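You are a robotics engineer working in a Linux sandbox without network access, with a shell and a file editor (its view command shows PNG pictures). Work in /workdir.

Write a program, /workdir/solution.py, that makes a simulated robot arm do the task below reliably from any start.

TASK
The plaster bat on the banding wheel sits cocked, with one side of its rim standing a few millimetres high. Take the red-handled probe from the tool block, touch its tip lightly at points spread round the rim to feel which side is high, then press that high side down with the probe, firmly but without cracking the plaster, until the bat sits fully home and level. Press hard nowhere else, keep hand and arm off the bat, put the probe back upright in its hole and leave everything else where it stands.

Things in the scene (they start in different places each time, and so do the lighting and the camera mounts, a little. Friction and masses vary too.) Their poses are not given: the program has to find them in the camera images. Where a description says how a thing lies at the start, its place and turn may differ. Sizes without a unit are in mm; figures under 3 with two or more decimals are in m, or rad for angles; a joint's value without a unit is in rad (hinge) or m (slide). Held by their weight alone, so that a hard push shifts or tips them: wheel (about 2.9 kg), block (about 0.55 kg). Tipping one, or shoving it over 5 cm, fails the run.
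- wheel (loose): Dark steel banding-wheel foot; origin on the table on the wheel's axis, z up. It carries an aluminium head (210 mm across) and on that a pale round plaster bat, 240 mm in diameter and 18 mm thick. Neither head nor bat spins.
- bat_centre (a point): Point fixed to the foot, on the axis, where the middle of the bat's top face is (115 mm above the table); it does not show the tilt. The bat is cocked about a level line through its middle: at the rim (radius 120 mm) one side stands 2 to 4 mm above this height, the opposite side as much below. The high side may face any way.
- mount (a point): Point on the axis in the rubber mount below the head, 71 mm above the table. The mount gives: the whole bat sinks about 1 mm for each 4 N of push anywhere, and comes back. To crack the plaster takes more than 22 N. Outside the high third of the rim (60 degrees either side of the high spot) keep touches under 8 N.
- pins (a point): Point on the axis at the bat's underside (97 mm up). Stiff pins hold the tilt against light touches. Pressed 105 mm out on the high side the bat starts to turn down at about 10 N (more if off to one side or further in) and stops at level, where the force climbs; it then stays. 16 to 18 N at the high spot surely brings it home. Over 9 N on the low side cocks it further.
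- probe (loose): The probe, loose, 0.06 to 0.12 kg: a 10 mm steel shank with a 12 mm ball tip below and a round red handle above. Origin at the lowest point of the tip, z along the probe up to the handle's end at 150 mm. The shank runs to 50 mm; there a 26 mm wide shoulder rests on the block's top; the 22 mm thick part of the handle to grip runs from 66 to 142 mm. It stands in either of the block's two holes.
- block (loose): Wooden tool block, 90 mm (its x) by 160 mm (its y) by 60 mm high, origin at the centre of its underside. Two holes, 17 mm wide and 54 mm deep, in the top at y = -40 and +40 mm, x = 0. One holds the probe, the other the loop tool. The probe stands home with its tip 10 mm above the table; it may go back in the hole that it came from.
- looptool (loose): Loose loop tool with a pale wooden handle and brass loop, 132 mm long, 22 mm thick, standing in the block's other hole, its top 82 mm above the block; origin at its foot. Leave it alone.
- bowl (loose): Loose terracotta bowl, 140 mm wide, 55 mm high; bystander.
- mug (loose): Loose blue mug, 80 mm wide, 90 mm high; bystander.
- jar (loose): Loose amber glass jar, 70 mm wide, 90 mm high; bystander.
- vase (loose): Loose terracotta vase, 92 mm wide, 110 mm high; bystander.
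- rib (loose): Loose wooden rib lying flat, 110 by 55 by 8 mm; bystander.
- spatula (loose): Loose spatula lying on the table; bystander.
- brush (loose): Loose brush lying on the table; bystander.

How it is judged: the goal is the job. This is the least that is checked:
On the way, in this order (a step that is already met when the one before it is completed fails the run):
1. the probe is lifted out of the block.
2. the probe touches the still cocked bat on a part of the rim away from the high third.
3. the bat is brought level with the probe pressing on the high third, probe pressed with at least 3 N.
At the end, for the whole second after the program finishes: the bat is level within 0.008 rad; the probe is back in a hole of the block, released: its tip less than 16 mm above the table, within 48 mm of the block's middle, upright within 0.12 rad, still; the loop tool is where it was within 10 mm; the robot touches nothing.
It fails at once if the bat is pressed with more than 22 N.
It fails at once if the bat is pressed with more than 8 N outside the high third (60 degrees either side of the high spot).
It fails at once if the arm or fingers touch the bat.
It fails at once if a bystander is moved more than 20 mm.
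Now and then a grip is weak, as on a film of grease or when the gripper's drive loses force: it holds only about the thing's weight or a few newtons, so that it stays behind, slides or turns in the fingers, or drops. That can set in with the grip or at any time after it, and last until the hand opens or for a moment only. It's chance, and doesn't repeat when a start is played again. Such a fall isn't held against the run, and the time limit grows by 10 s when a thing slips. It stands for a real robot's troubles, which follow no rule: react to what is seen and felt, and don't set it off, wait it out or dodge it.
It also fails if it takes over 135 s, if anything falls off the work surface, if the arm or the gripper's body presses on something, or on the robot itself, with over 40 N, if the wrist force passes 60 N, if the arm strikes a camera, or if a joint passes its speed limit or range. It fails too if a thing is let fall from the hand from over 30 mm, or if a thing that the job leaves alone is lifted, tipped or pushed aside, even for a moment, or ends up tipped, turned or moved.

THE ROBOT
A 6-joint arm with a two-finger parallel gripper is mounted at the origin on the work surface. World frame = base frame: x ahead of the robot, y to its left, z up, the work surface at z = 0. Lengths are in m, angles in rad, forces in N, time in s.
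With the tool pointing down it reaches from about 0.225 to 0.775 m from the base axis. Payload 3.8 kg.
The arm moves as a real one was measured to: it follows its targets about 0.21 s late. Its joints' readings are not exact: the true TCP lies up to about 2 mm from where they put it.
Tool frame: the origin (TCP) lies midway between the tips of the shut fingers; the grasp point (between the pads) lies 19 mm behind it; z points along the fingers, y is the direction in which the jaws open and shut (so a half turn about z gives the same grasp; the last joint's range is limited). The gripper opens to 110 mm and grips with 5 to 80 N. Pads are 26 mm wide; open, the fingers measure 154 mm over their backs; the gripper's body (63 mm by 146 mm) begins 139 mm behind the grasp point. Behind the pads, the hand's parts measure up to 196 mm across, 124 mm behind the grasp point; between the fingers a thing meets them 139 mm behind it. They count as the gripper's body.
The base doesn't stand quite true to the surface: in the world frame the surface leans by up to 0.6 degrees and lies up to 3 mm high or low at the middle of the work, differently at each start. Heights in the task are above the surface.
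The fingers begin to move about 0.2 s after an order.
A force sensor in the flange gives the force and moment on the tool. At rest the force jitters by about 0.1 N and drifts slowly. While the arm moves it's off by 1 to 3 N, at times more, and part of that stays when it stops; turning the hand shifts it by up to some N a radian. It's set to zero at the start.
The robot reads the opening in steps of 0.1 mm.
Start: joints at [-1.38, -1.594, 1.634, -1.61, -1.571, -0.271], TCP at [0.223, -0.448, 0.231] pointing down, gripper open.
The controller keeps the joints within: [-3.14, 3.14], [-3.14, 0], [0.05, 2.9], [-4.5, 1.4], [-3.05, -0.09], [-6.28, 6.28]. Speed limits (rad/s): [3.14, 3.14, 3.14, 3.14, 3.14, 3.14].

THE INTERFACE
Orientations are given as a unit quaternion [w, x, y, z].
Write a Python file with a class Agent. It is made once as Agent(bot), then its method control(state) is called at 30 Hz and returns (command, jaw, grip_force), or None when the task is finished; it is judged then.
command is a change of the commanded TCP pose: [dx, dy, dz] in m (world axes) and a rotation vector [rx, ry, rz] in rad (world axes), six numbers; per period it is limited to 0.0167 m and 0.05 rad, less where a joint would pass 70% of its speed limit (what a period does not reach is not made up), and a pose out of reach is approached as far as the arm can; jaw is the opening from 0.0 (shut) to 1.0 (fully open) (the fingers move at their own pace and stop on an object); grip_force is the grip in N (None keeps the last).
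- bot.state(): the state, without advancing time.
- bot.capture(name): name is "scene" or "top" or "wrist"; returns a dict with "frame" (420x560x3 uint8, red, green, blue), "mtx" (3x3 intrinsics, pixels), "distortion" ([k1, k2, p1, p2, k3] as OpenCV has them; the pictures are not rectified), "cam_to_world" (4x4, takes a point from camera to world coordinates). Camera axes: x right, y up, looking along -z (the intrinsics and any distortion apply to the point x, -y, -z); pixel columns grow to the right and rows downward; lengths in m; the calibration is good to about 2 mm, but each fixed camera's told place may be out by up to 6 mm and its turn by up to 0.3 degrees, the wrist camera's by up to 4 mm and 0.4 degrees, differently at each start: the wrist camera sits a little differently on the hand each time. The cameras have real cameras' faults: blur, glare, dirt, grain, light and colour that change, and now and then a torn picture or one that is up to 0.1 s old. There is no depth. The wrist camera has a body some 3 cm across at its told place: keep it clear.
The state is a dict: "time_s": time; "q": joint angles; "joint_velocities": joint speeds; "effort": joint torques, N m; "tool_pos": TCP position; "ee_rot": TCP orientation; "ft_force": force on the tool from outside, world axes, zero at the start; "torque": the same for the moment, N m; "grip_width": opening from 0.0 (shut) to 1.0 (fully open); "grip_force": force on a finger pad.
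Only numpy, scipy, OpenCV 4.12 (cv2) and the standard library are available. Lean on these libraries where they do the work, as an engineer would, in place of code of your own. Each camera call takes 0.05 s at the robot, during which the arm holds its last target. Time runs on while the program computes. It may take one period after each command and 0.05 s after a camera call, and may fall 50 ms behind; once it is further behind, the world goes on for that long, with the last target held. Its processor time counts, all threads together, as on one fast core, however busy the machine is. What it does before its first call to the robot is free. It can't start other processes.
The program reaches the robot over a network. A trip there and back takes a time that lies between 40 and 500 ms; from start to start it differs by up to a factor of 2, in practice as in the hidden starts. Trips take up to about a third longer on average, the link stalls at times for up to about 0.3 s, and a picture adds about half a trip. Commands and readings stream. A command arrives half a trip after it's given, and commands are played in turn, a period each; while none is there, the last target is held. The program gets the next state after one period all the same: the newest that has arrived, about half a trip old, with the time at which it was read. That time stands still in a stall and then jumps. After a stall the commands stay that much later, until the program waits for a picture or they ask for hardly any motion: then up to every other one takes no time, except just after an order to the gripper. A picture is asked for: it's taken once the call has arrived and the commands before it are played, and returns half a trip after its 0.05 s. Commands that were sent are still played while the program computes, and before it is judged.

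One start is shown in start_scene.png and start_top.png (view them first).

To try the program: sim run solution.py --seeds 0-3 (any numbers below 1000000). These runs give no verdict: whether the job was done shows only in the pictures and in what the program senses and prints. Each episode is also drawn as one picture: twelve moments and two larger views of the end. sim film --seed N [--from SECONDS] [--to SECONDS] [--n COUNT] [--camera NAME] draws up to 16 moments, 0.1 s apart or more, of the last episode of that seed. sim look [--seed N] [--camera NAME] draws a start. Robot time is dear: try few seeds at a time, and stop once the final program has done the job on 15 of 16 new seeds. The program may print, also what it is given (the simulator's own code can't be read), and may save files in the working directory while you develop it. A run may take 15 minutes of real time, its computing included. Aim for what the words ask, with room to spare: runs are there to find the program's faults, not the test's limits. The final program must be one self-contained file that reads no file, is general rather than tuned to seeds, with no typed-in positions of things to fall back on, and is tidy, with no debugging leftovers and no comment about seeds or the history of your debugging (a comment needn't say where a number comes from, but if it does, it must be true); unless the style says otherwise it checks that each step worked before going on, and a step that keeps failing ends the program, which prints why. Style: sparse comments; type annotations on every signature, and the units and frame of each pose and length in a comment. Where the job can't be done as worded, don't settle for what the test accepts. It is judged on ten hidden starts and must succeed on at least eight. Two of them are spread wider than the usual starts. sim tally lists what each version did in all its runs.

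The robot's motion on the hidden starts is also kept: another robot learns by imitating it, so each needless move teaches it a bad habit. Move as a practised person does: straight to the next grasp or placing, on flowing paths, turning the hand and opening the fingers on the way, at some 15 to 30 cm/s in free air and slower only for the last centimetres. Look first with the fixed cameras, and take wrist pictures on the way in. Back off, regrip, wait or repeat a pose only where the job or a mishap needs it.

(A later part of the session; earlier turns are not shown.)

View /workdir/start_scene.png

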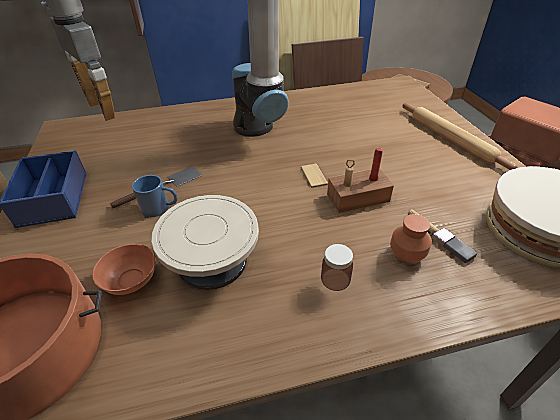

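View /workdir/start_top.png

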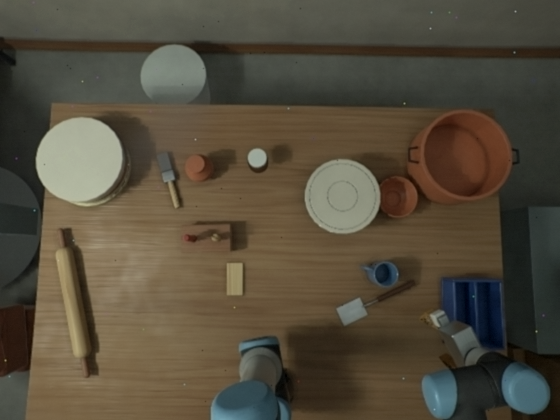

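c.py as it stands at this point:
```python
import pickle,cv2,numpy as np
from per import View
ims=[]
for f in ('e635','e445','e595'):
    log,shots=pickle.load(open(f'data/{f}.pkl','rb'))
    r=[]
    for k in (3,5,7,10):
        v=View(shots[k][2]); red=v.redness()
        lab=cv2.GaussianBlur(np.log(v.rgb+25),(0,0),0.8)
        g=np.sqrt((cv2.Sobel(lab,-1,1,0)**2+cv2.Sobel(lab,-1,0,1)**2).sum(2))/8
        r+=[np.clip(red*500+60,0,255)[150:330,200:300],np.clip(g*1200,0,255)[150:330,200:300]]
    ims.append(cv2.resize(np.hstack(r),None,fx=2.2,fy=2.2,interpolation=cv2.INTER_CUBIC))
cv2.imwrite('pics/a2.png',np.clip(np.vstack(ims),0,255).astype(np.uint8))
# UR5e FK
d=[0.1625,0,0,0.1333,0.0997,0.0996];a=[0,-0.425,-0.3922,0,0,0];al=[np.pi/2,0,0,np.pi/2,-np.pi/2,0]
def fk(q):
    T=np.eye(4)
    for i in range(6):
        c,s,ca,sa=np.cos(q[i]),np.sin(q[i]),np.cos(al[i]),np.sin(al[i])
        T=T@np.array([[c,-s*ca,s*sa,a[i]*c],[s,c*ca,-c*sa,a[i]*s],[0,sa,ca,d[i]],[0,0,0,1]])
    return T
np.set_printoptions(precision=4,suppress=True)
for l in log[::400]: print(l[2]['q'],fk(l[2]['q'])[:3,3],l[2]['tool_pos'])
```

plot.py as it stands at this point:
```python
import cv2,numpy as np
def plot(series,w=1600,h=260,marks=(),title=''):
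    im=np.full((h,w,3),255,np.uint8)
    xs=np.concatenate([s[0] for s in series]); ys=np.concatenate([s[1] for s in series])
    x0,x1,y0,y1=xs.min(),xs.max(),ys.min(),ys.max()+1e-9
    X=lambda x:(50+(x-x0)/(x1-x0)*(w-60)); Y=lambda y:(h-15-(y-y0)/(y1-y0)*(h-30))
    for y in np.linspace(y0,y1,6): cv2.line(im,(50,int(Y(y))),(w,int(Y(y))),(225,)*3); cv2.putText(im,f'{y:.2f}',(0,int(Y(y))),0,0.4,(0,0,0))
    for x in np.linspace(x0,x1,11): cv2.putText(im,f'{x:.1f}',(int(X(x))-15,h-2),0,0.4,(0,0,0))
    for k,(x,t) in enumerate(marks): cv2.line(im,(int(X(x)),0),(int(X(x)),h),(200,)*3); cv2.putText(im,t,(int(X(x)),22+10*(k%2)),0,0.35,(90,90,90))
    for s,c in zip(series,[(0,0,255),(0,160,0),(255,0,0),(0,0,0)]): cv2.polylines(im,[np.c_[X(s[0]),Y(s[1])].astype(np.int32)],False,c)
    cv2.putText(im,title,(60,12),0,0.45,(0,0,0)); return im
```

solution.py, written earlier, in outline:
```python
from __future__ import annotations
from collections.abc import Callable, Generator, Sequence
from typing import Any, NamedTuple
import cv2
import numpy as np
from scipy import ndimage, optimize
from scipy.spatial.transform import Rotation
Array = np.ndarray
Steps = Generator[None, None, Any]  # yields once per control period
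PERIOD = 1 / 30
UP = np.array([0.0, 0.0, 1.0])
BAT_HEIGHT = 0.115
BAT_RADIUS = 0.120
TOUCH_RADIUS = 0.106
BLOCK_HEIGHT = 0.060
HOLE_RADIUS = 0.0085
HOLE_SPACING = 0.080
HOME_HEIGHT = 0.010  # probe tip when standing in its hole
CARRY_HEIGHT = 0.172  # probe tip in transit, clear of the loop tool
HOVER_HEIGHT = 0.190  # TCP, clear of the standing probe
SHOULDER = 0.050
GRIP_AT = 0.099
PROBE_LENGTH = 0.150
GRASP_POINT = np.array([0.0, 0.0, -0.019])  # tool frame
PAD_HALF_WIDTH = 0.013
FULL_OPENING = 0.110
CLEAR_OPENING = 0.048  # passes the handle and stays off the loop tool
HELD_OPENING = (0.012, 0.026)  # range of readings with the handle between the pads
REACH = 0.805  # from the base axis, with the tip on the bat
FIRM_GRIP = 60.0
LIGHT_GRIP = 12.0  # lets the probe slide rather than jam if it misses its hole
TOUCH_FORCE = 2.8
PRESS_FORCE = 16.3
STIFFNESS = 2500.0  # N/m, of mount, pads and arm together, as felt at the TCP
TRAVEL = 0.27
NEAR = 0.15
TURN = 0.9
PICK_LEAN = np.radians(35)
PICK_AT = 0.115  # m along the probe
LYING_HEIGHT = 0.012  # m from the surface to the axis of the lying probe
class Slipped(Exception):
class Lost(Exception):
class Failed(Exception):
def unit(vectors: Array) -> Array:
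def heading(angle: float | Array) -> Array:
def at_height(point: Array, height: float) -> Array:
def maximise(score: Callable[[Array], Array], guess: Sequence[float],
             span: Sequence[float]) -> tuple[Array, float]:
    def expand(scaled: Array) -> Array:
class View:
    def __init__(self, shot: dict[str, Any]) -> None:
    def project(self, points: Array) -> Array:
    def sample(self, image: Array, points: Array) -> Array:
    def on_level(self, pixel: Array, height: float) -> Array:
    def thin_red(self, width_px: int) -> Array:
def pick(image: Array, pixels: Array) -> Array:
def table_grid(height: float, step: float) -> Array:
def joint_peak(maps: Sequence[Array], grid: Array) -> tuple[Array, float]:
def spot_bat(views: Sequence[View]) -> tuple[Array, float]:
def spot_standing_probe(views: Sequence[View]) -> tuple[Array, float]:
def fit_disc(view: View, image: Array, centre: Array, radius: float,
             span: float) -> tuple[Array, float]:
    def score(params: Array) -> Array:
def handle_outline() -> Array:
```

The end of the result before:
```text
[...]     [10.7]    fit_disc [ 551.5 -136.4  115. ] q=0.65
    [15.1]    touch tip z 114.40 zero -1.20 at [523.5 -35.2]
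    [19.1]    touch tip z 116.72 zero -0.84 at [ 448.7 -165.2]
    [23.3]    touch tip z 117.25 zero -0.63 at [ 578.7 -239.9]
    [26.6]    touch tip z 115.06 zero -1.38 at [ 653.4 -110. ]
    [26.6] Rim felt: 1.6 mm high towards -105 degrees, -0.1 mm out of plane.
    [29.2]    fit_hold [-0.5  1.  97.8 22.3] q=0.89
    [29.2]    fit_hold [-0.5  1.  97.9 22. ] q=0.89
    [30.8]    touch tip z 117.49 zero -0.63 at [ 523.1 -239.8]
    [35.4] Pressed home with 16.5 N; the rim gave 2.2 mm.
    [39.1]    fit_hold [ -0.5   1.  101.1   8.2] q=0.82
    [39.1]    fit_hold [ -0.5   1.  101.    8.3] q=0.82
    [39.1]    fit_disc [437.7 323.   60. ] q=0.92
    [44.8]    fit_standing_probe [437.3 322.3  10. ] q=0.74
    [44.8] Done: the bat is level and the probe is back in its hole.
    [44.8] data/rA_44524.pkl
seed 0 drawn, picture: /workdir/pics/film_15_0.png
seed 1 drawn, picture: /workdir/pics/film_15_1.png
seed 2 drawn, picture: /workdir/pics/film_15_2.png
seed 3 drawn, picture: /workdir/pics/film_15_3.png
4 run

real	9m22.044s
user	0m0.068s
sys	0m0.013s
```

```bash
cd /workdir; ls data; cat > c.py <<'E'
import pickle,cv2,numpy as np
from solution import View
ims=[]
for f,ks in (('rA_45136',(3,4,5,7,8,9)),('rA_44278',(2,3,4,5,6,7)),('rA_44524',(2,3,4,5,6,7))):
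    log,shots=pickle.load(open(f'data/{f}.pkl','rb'))
    r=[];r2=[]
    for k in ks:
        v=View(shots[k][1]); print(f,k,shots[k][2]['grip_width']*110,shots[k][2]['grip_force'])
        r.append(shots[k][1]['frame'][195:335,195:305,::-1]); r2.append(np.dstack([np.clip(v.redness*500+60,0,255)[195:335,195:305]]*3).astype(np.uint8))
    ims+=[np.hstack(r),np.hstack(r2)]
cv2.imwrite('pics/a2.png',cv2.resize(np.vstack(ims),None,fx=2.3,fy=2.3,interpolation=cv2.INTER_CUBIC))
E
python3 c.py
cat > p.py <<'E'
import pickle,cv2,sys,numpy as np
from plot import plot
rows=[]
for f in sys.argv[1:]:
    log,shots=pickle.load(open(f,'rb'))
    t=np.array([l[2]['time_s'] for l in log]);F=np.array([l[2]['ft_force'] for l in log]);P=np.array([l[2]['tool_pos'] for l in log]);tag=[l[0] for l in log]
    m=[(t[i],tag[i].split('/')[-2 if tag[i].endswith(('sink','dwell')) and '/' in tag[i] else -1]) for i in range(len(log)) if i==0 or tag[i]!=tag[i-1]]
    i=np.array([k for k in range(len(tag)) if 'press' in tag[k]])
    a=plot([(t,F[:,k]) for k in range(3)]+[(t,np.array([l[2]['grip_force']/10 for l in log]))],marks=m,title=f,w=1300,h=320)
    if len(i): i=np.r_[i,i[-1]+np.arange(1,45)]; i=i[i<len(t)]; i=i[P[i,2]<P[i[0],2]]; b=plot([(P[i,2]*1e3,F[i,2])],w=500,h=320)
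    else: b=np.zeros((320,500,3),np.uint8)
    rows.append(np.hstack([a,b]))
cv2.imwrite('pics/a.png',np.vstack(rows))
E
python3 p.py data/rA_44278.pkl data/rA_44524.pkl data/rA_45136.pkl
```

View /workdir/pics/a2.png

View /workdir/pics/a.png

```text
e445.pkl
e595.pkl
e635.pkl
g00_1186.pkl
g01_1185.pkl
g02_1187.pkl
g03_1182.pkl
g04_1855.pkl
g05_1859.pkl
g06_1913.pkl
g07_1917.pkl
rA_44278.pkl
rA_44524.pkl
rA_45136.pkl
rA_45136 3 18.914027149321267 59.99991851645177
rA_45136 4 18.914027149321267 59.99998133796339
rA_45136 5 18.914027149321267 59.99994383166836
rA_45136 7 18.914027149321267 59.999955367675284
rA_45136 8 18.914027149321267 59.999980538050295
rA_45136 9 18.914027149321267 59.999950445817376
rA_44278 2 48.0316742081448 0.0
rA_44278 3 18.914027149321267 59.99958473297475
rA_44278 4 18.914027149321267 59.99972421908776
rA_44278 5 18.914027149321267 59.99960979413473
rA_44278 6 18.914027149321267 59.99965330872317
rA_44278 7 48.0316742081448 0.0
rA_44524 2 48.0316742081448 0.0
rA_44524 3 18.789592760180994 59.99994314909031
rA_44524 4 18.789592760180994 60.0001015328894
rA_44524 5 18.789592760180994 59.99995310588304
rA_44524 6 18.789592760180994 60.00001066749974
rA_44524 7 48.0316742081448 0.0
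```

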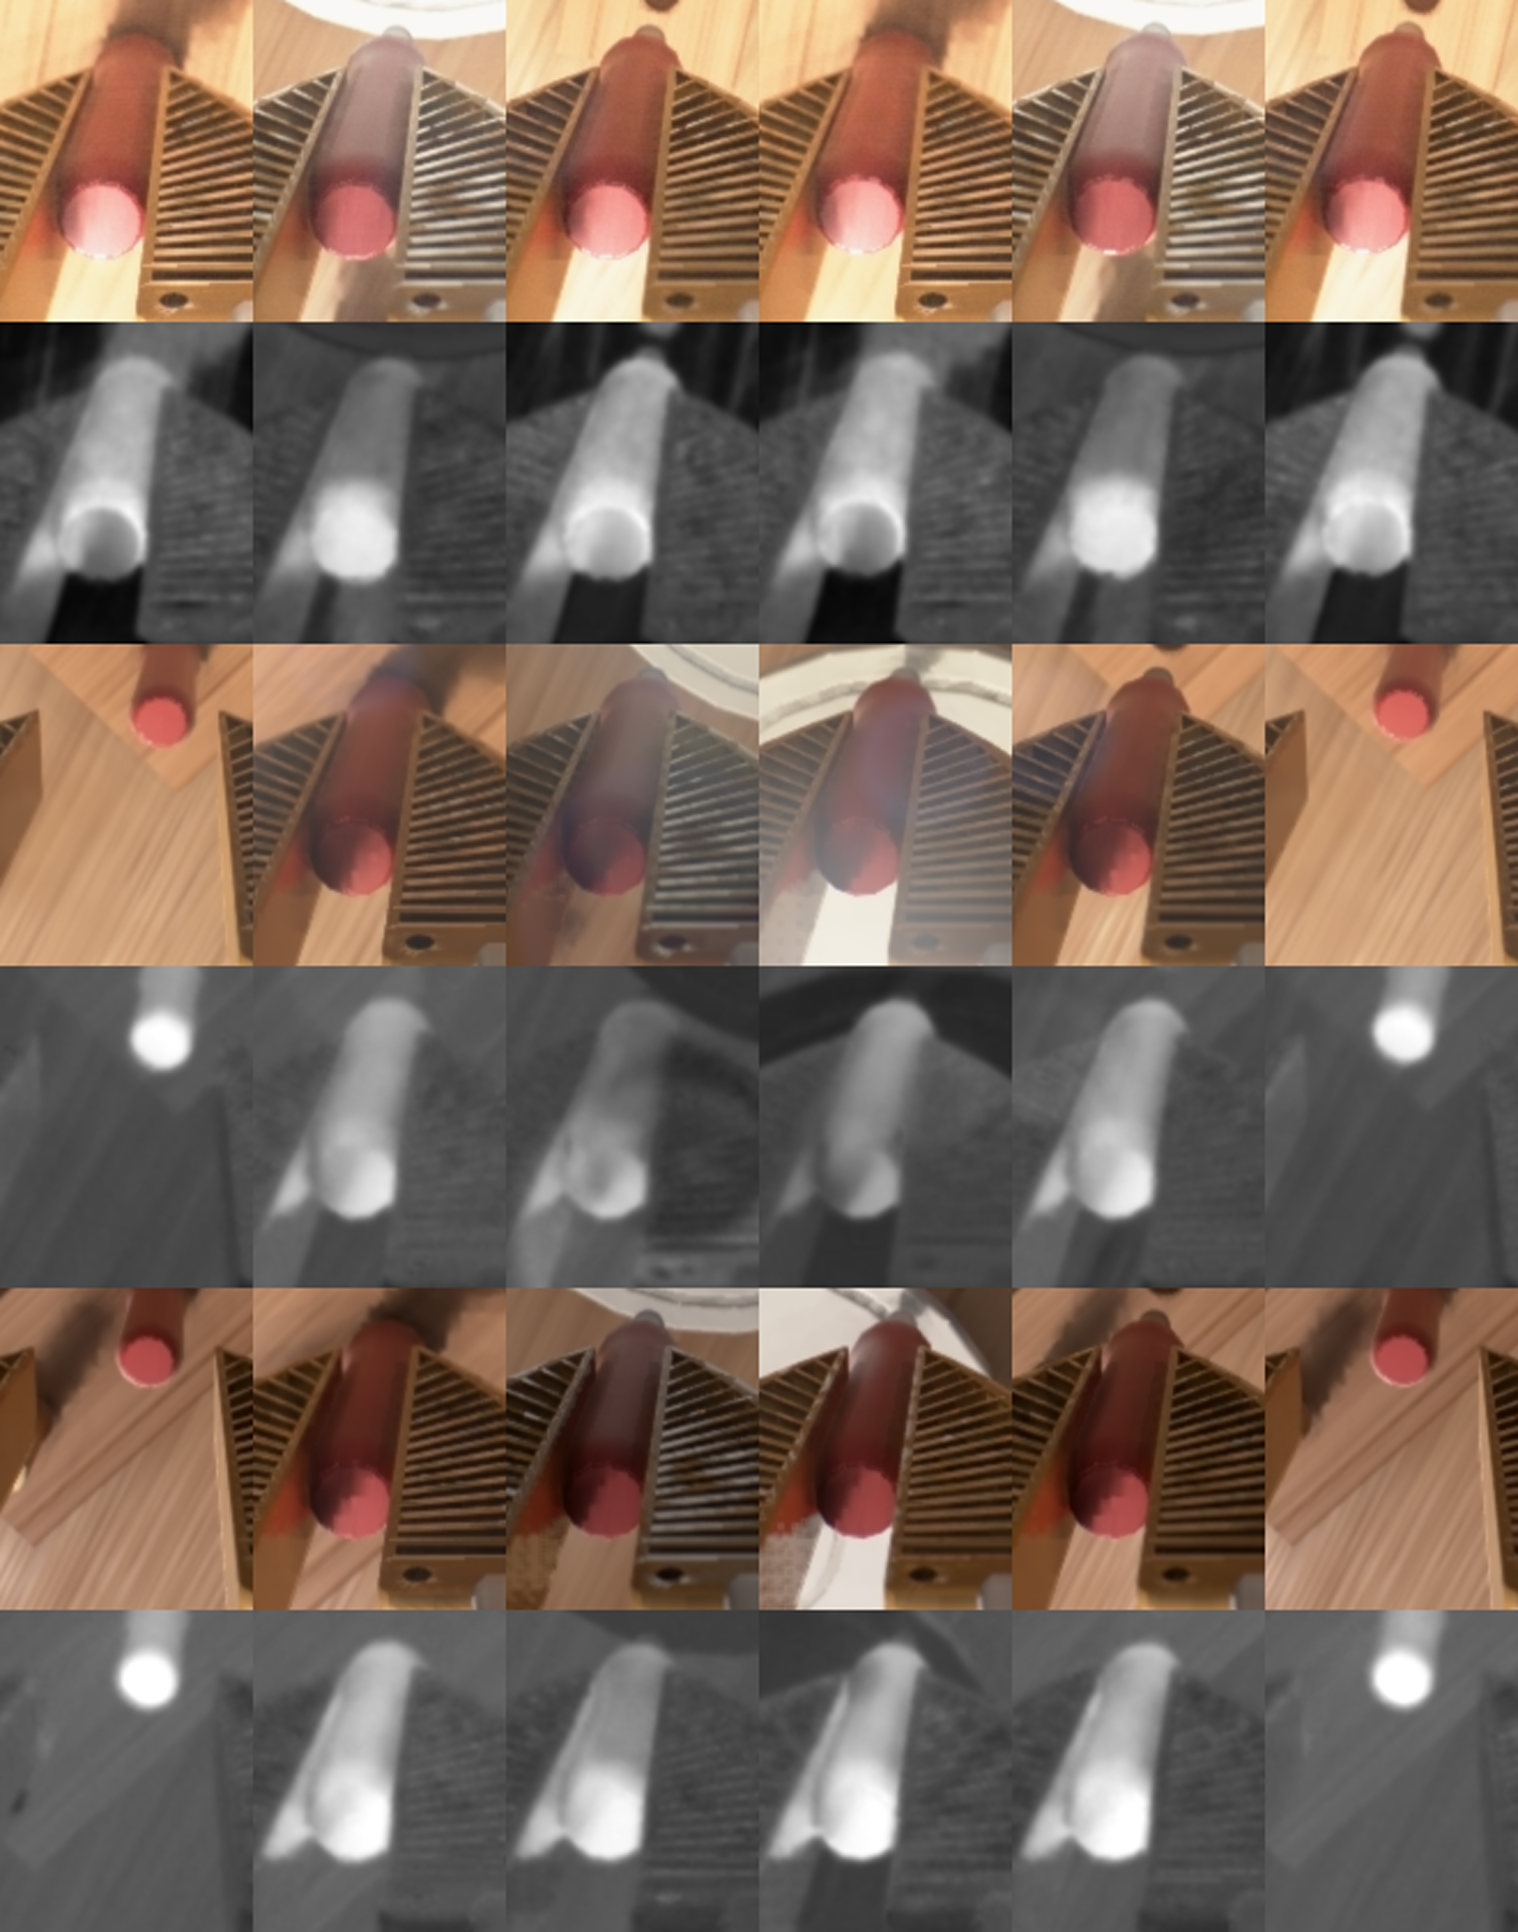

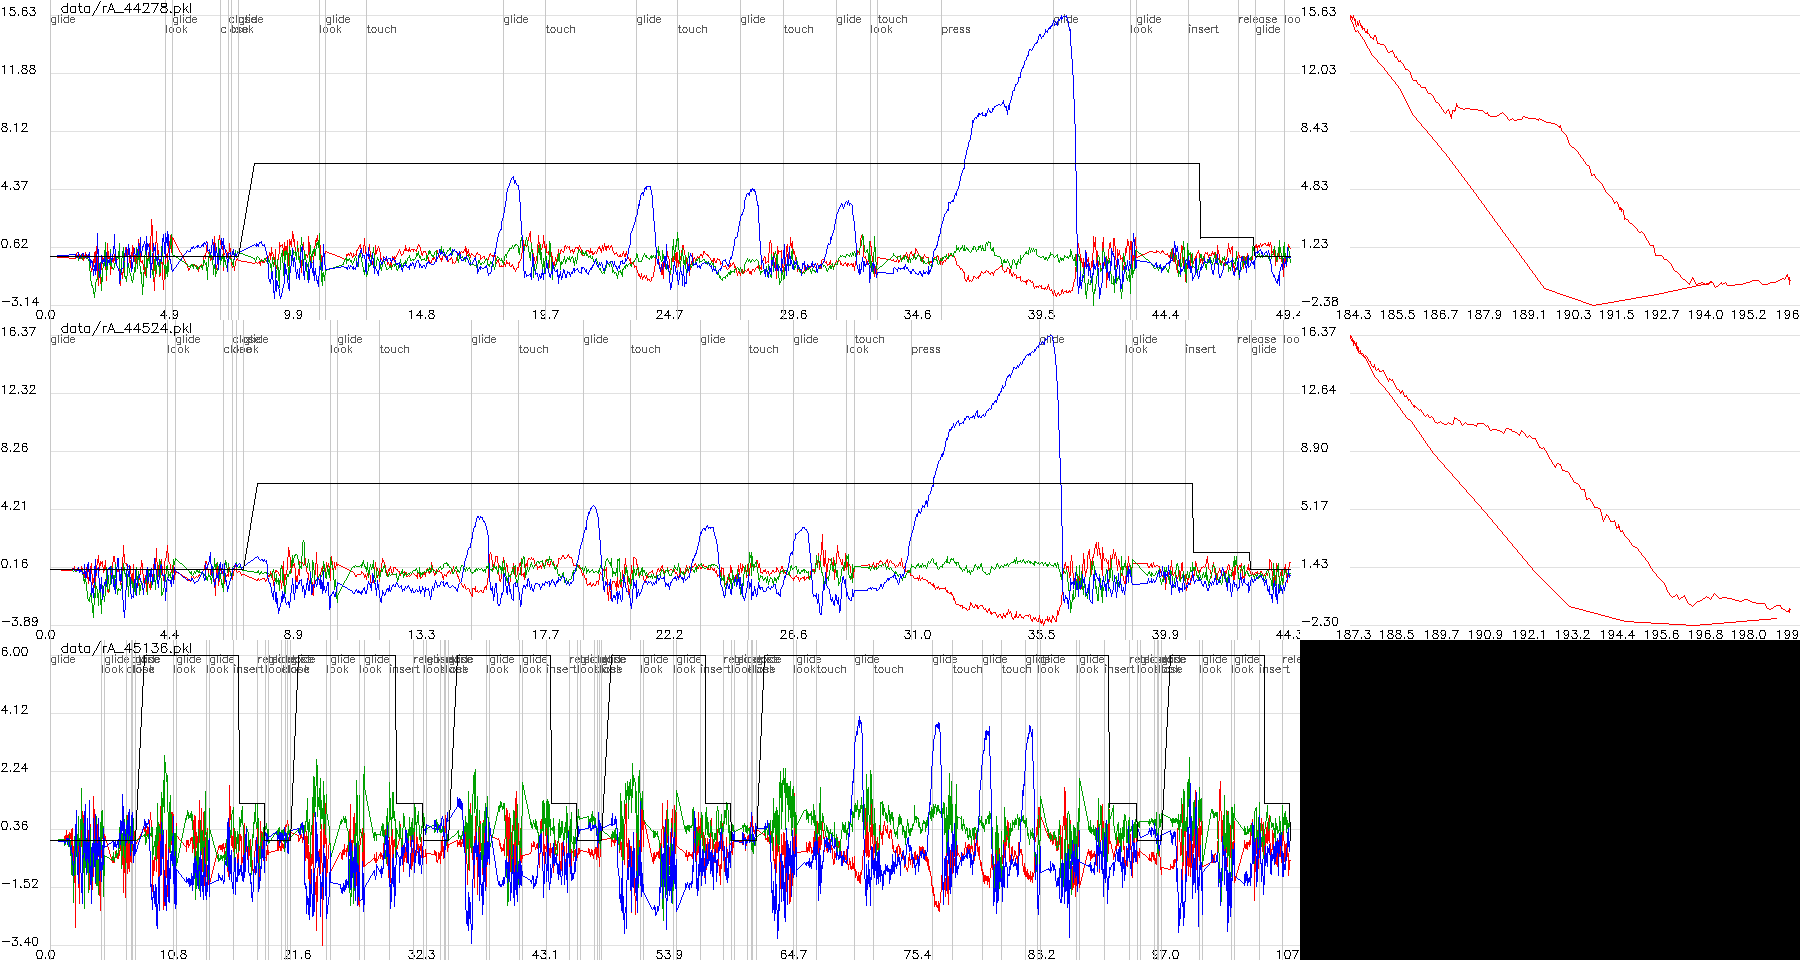

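```bash
cd /workdir; cat > f.py <<'E'
import pickle,glob,cv2,numpy as np
from solution import *
import copy
def toolview(shot,st):
    v=View(shot); rot=Rotation.from_quat(st['ee_rot'],scalar_first=True)
    v.axes=np.array([[0.0006,-0.9771,-0.2128],[-1,-0.0007,0.0002],[-0.0003,0.2128,-0.9771]])*[1,-1,-1]; v.eye=np.array([-0.0706,-0.0181,-0.2216]); return v
S=[]
for f in sorted(glob.glob('data/rA*.pkl')):
    log,shots=pickle.load(open(f,'rb')); S.append((f,shots[2][1],shots[2][2]))
for f in ('e635','e445','e595'):
    log,shots=pickle.load(open(f'data/{f}.pkl','rb')); S.append((f,shots[3][2],shots[3][3]))
for f in sorted(glob.glob('data/g*.pkl')):
    d=pickle.load(open(f,'rb')); S.append((f,d['wrist'],d['state']))
if __name__=='__main__':
    ims=[]
    for f,shot,st in S[:6]:
        v=toolview(shot,st); y,z=np.meshgrid(np.arange(-0.09,0.09,0.00025),np.arange(0.02,-0.12,-0.00025))
        P=np.stack([y*0-0.013,y,z],-1); im=pick(shot['frame'][:,:,::-1].copy(),v.project(P))
        for yy in (-1,1): c=int((0.09+yy*st['grip_width']*0.055)/0.00025); im[::6,c]=(0,255,0)
        for k in range(1,7): im[80*k,::6]=(0,255,0)
        ims.append(im)
    cv2.imwrite('pics/a2.png',np.vstack([np.hstack(ims[i:i+2]) for i in (0,2,4)]))
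E
python3 f.py
```

View /workdir/pics/a2.png

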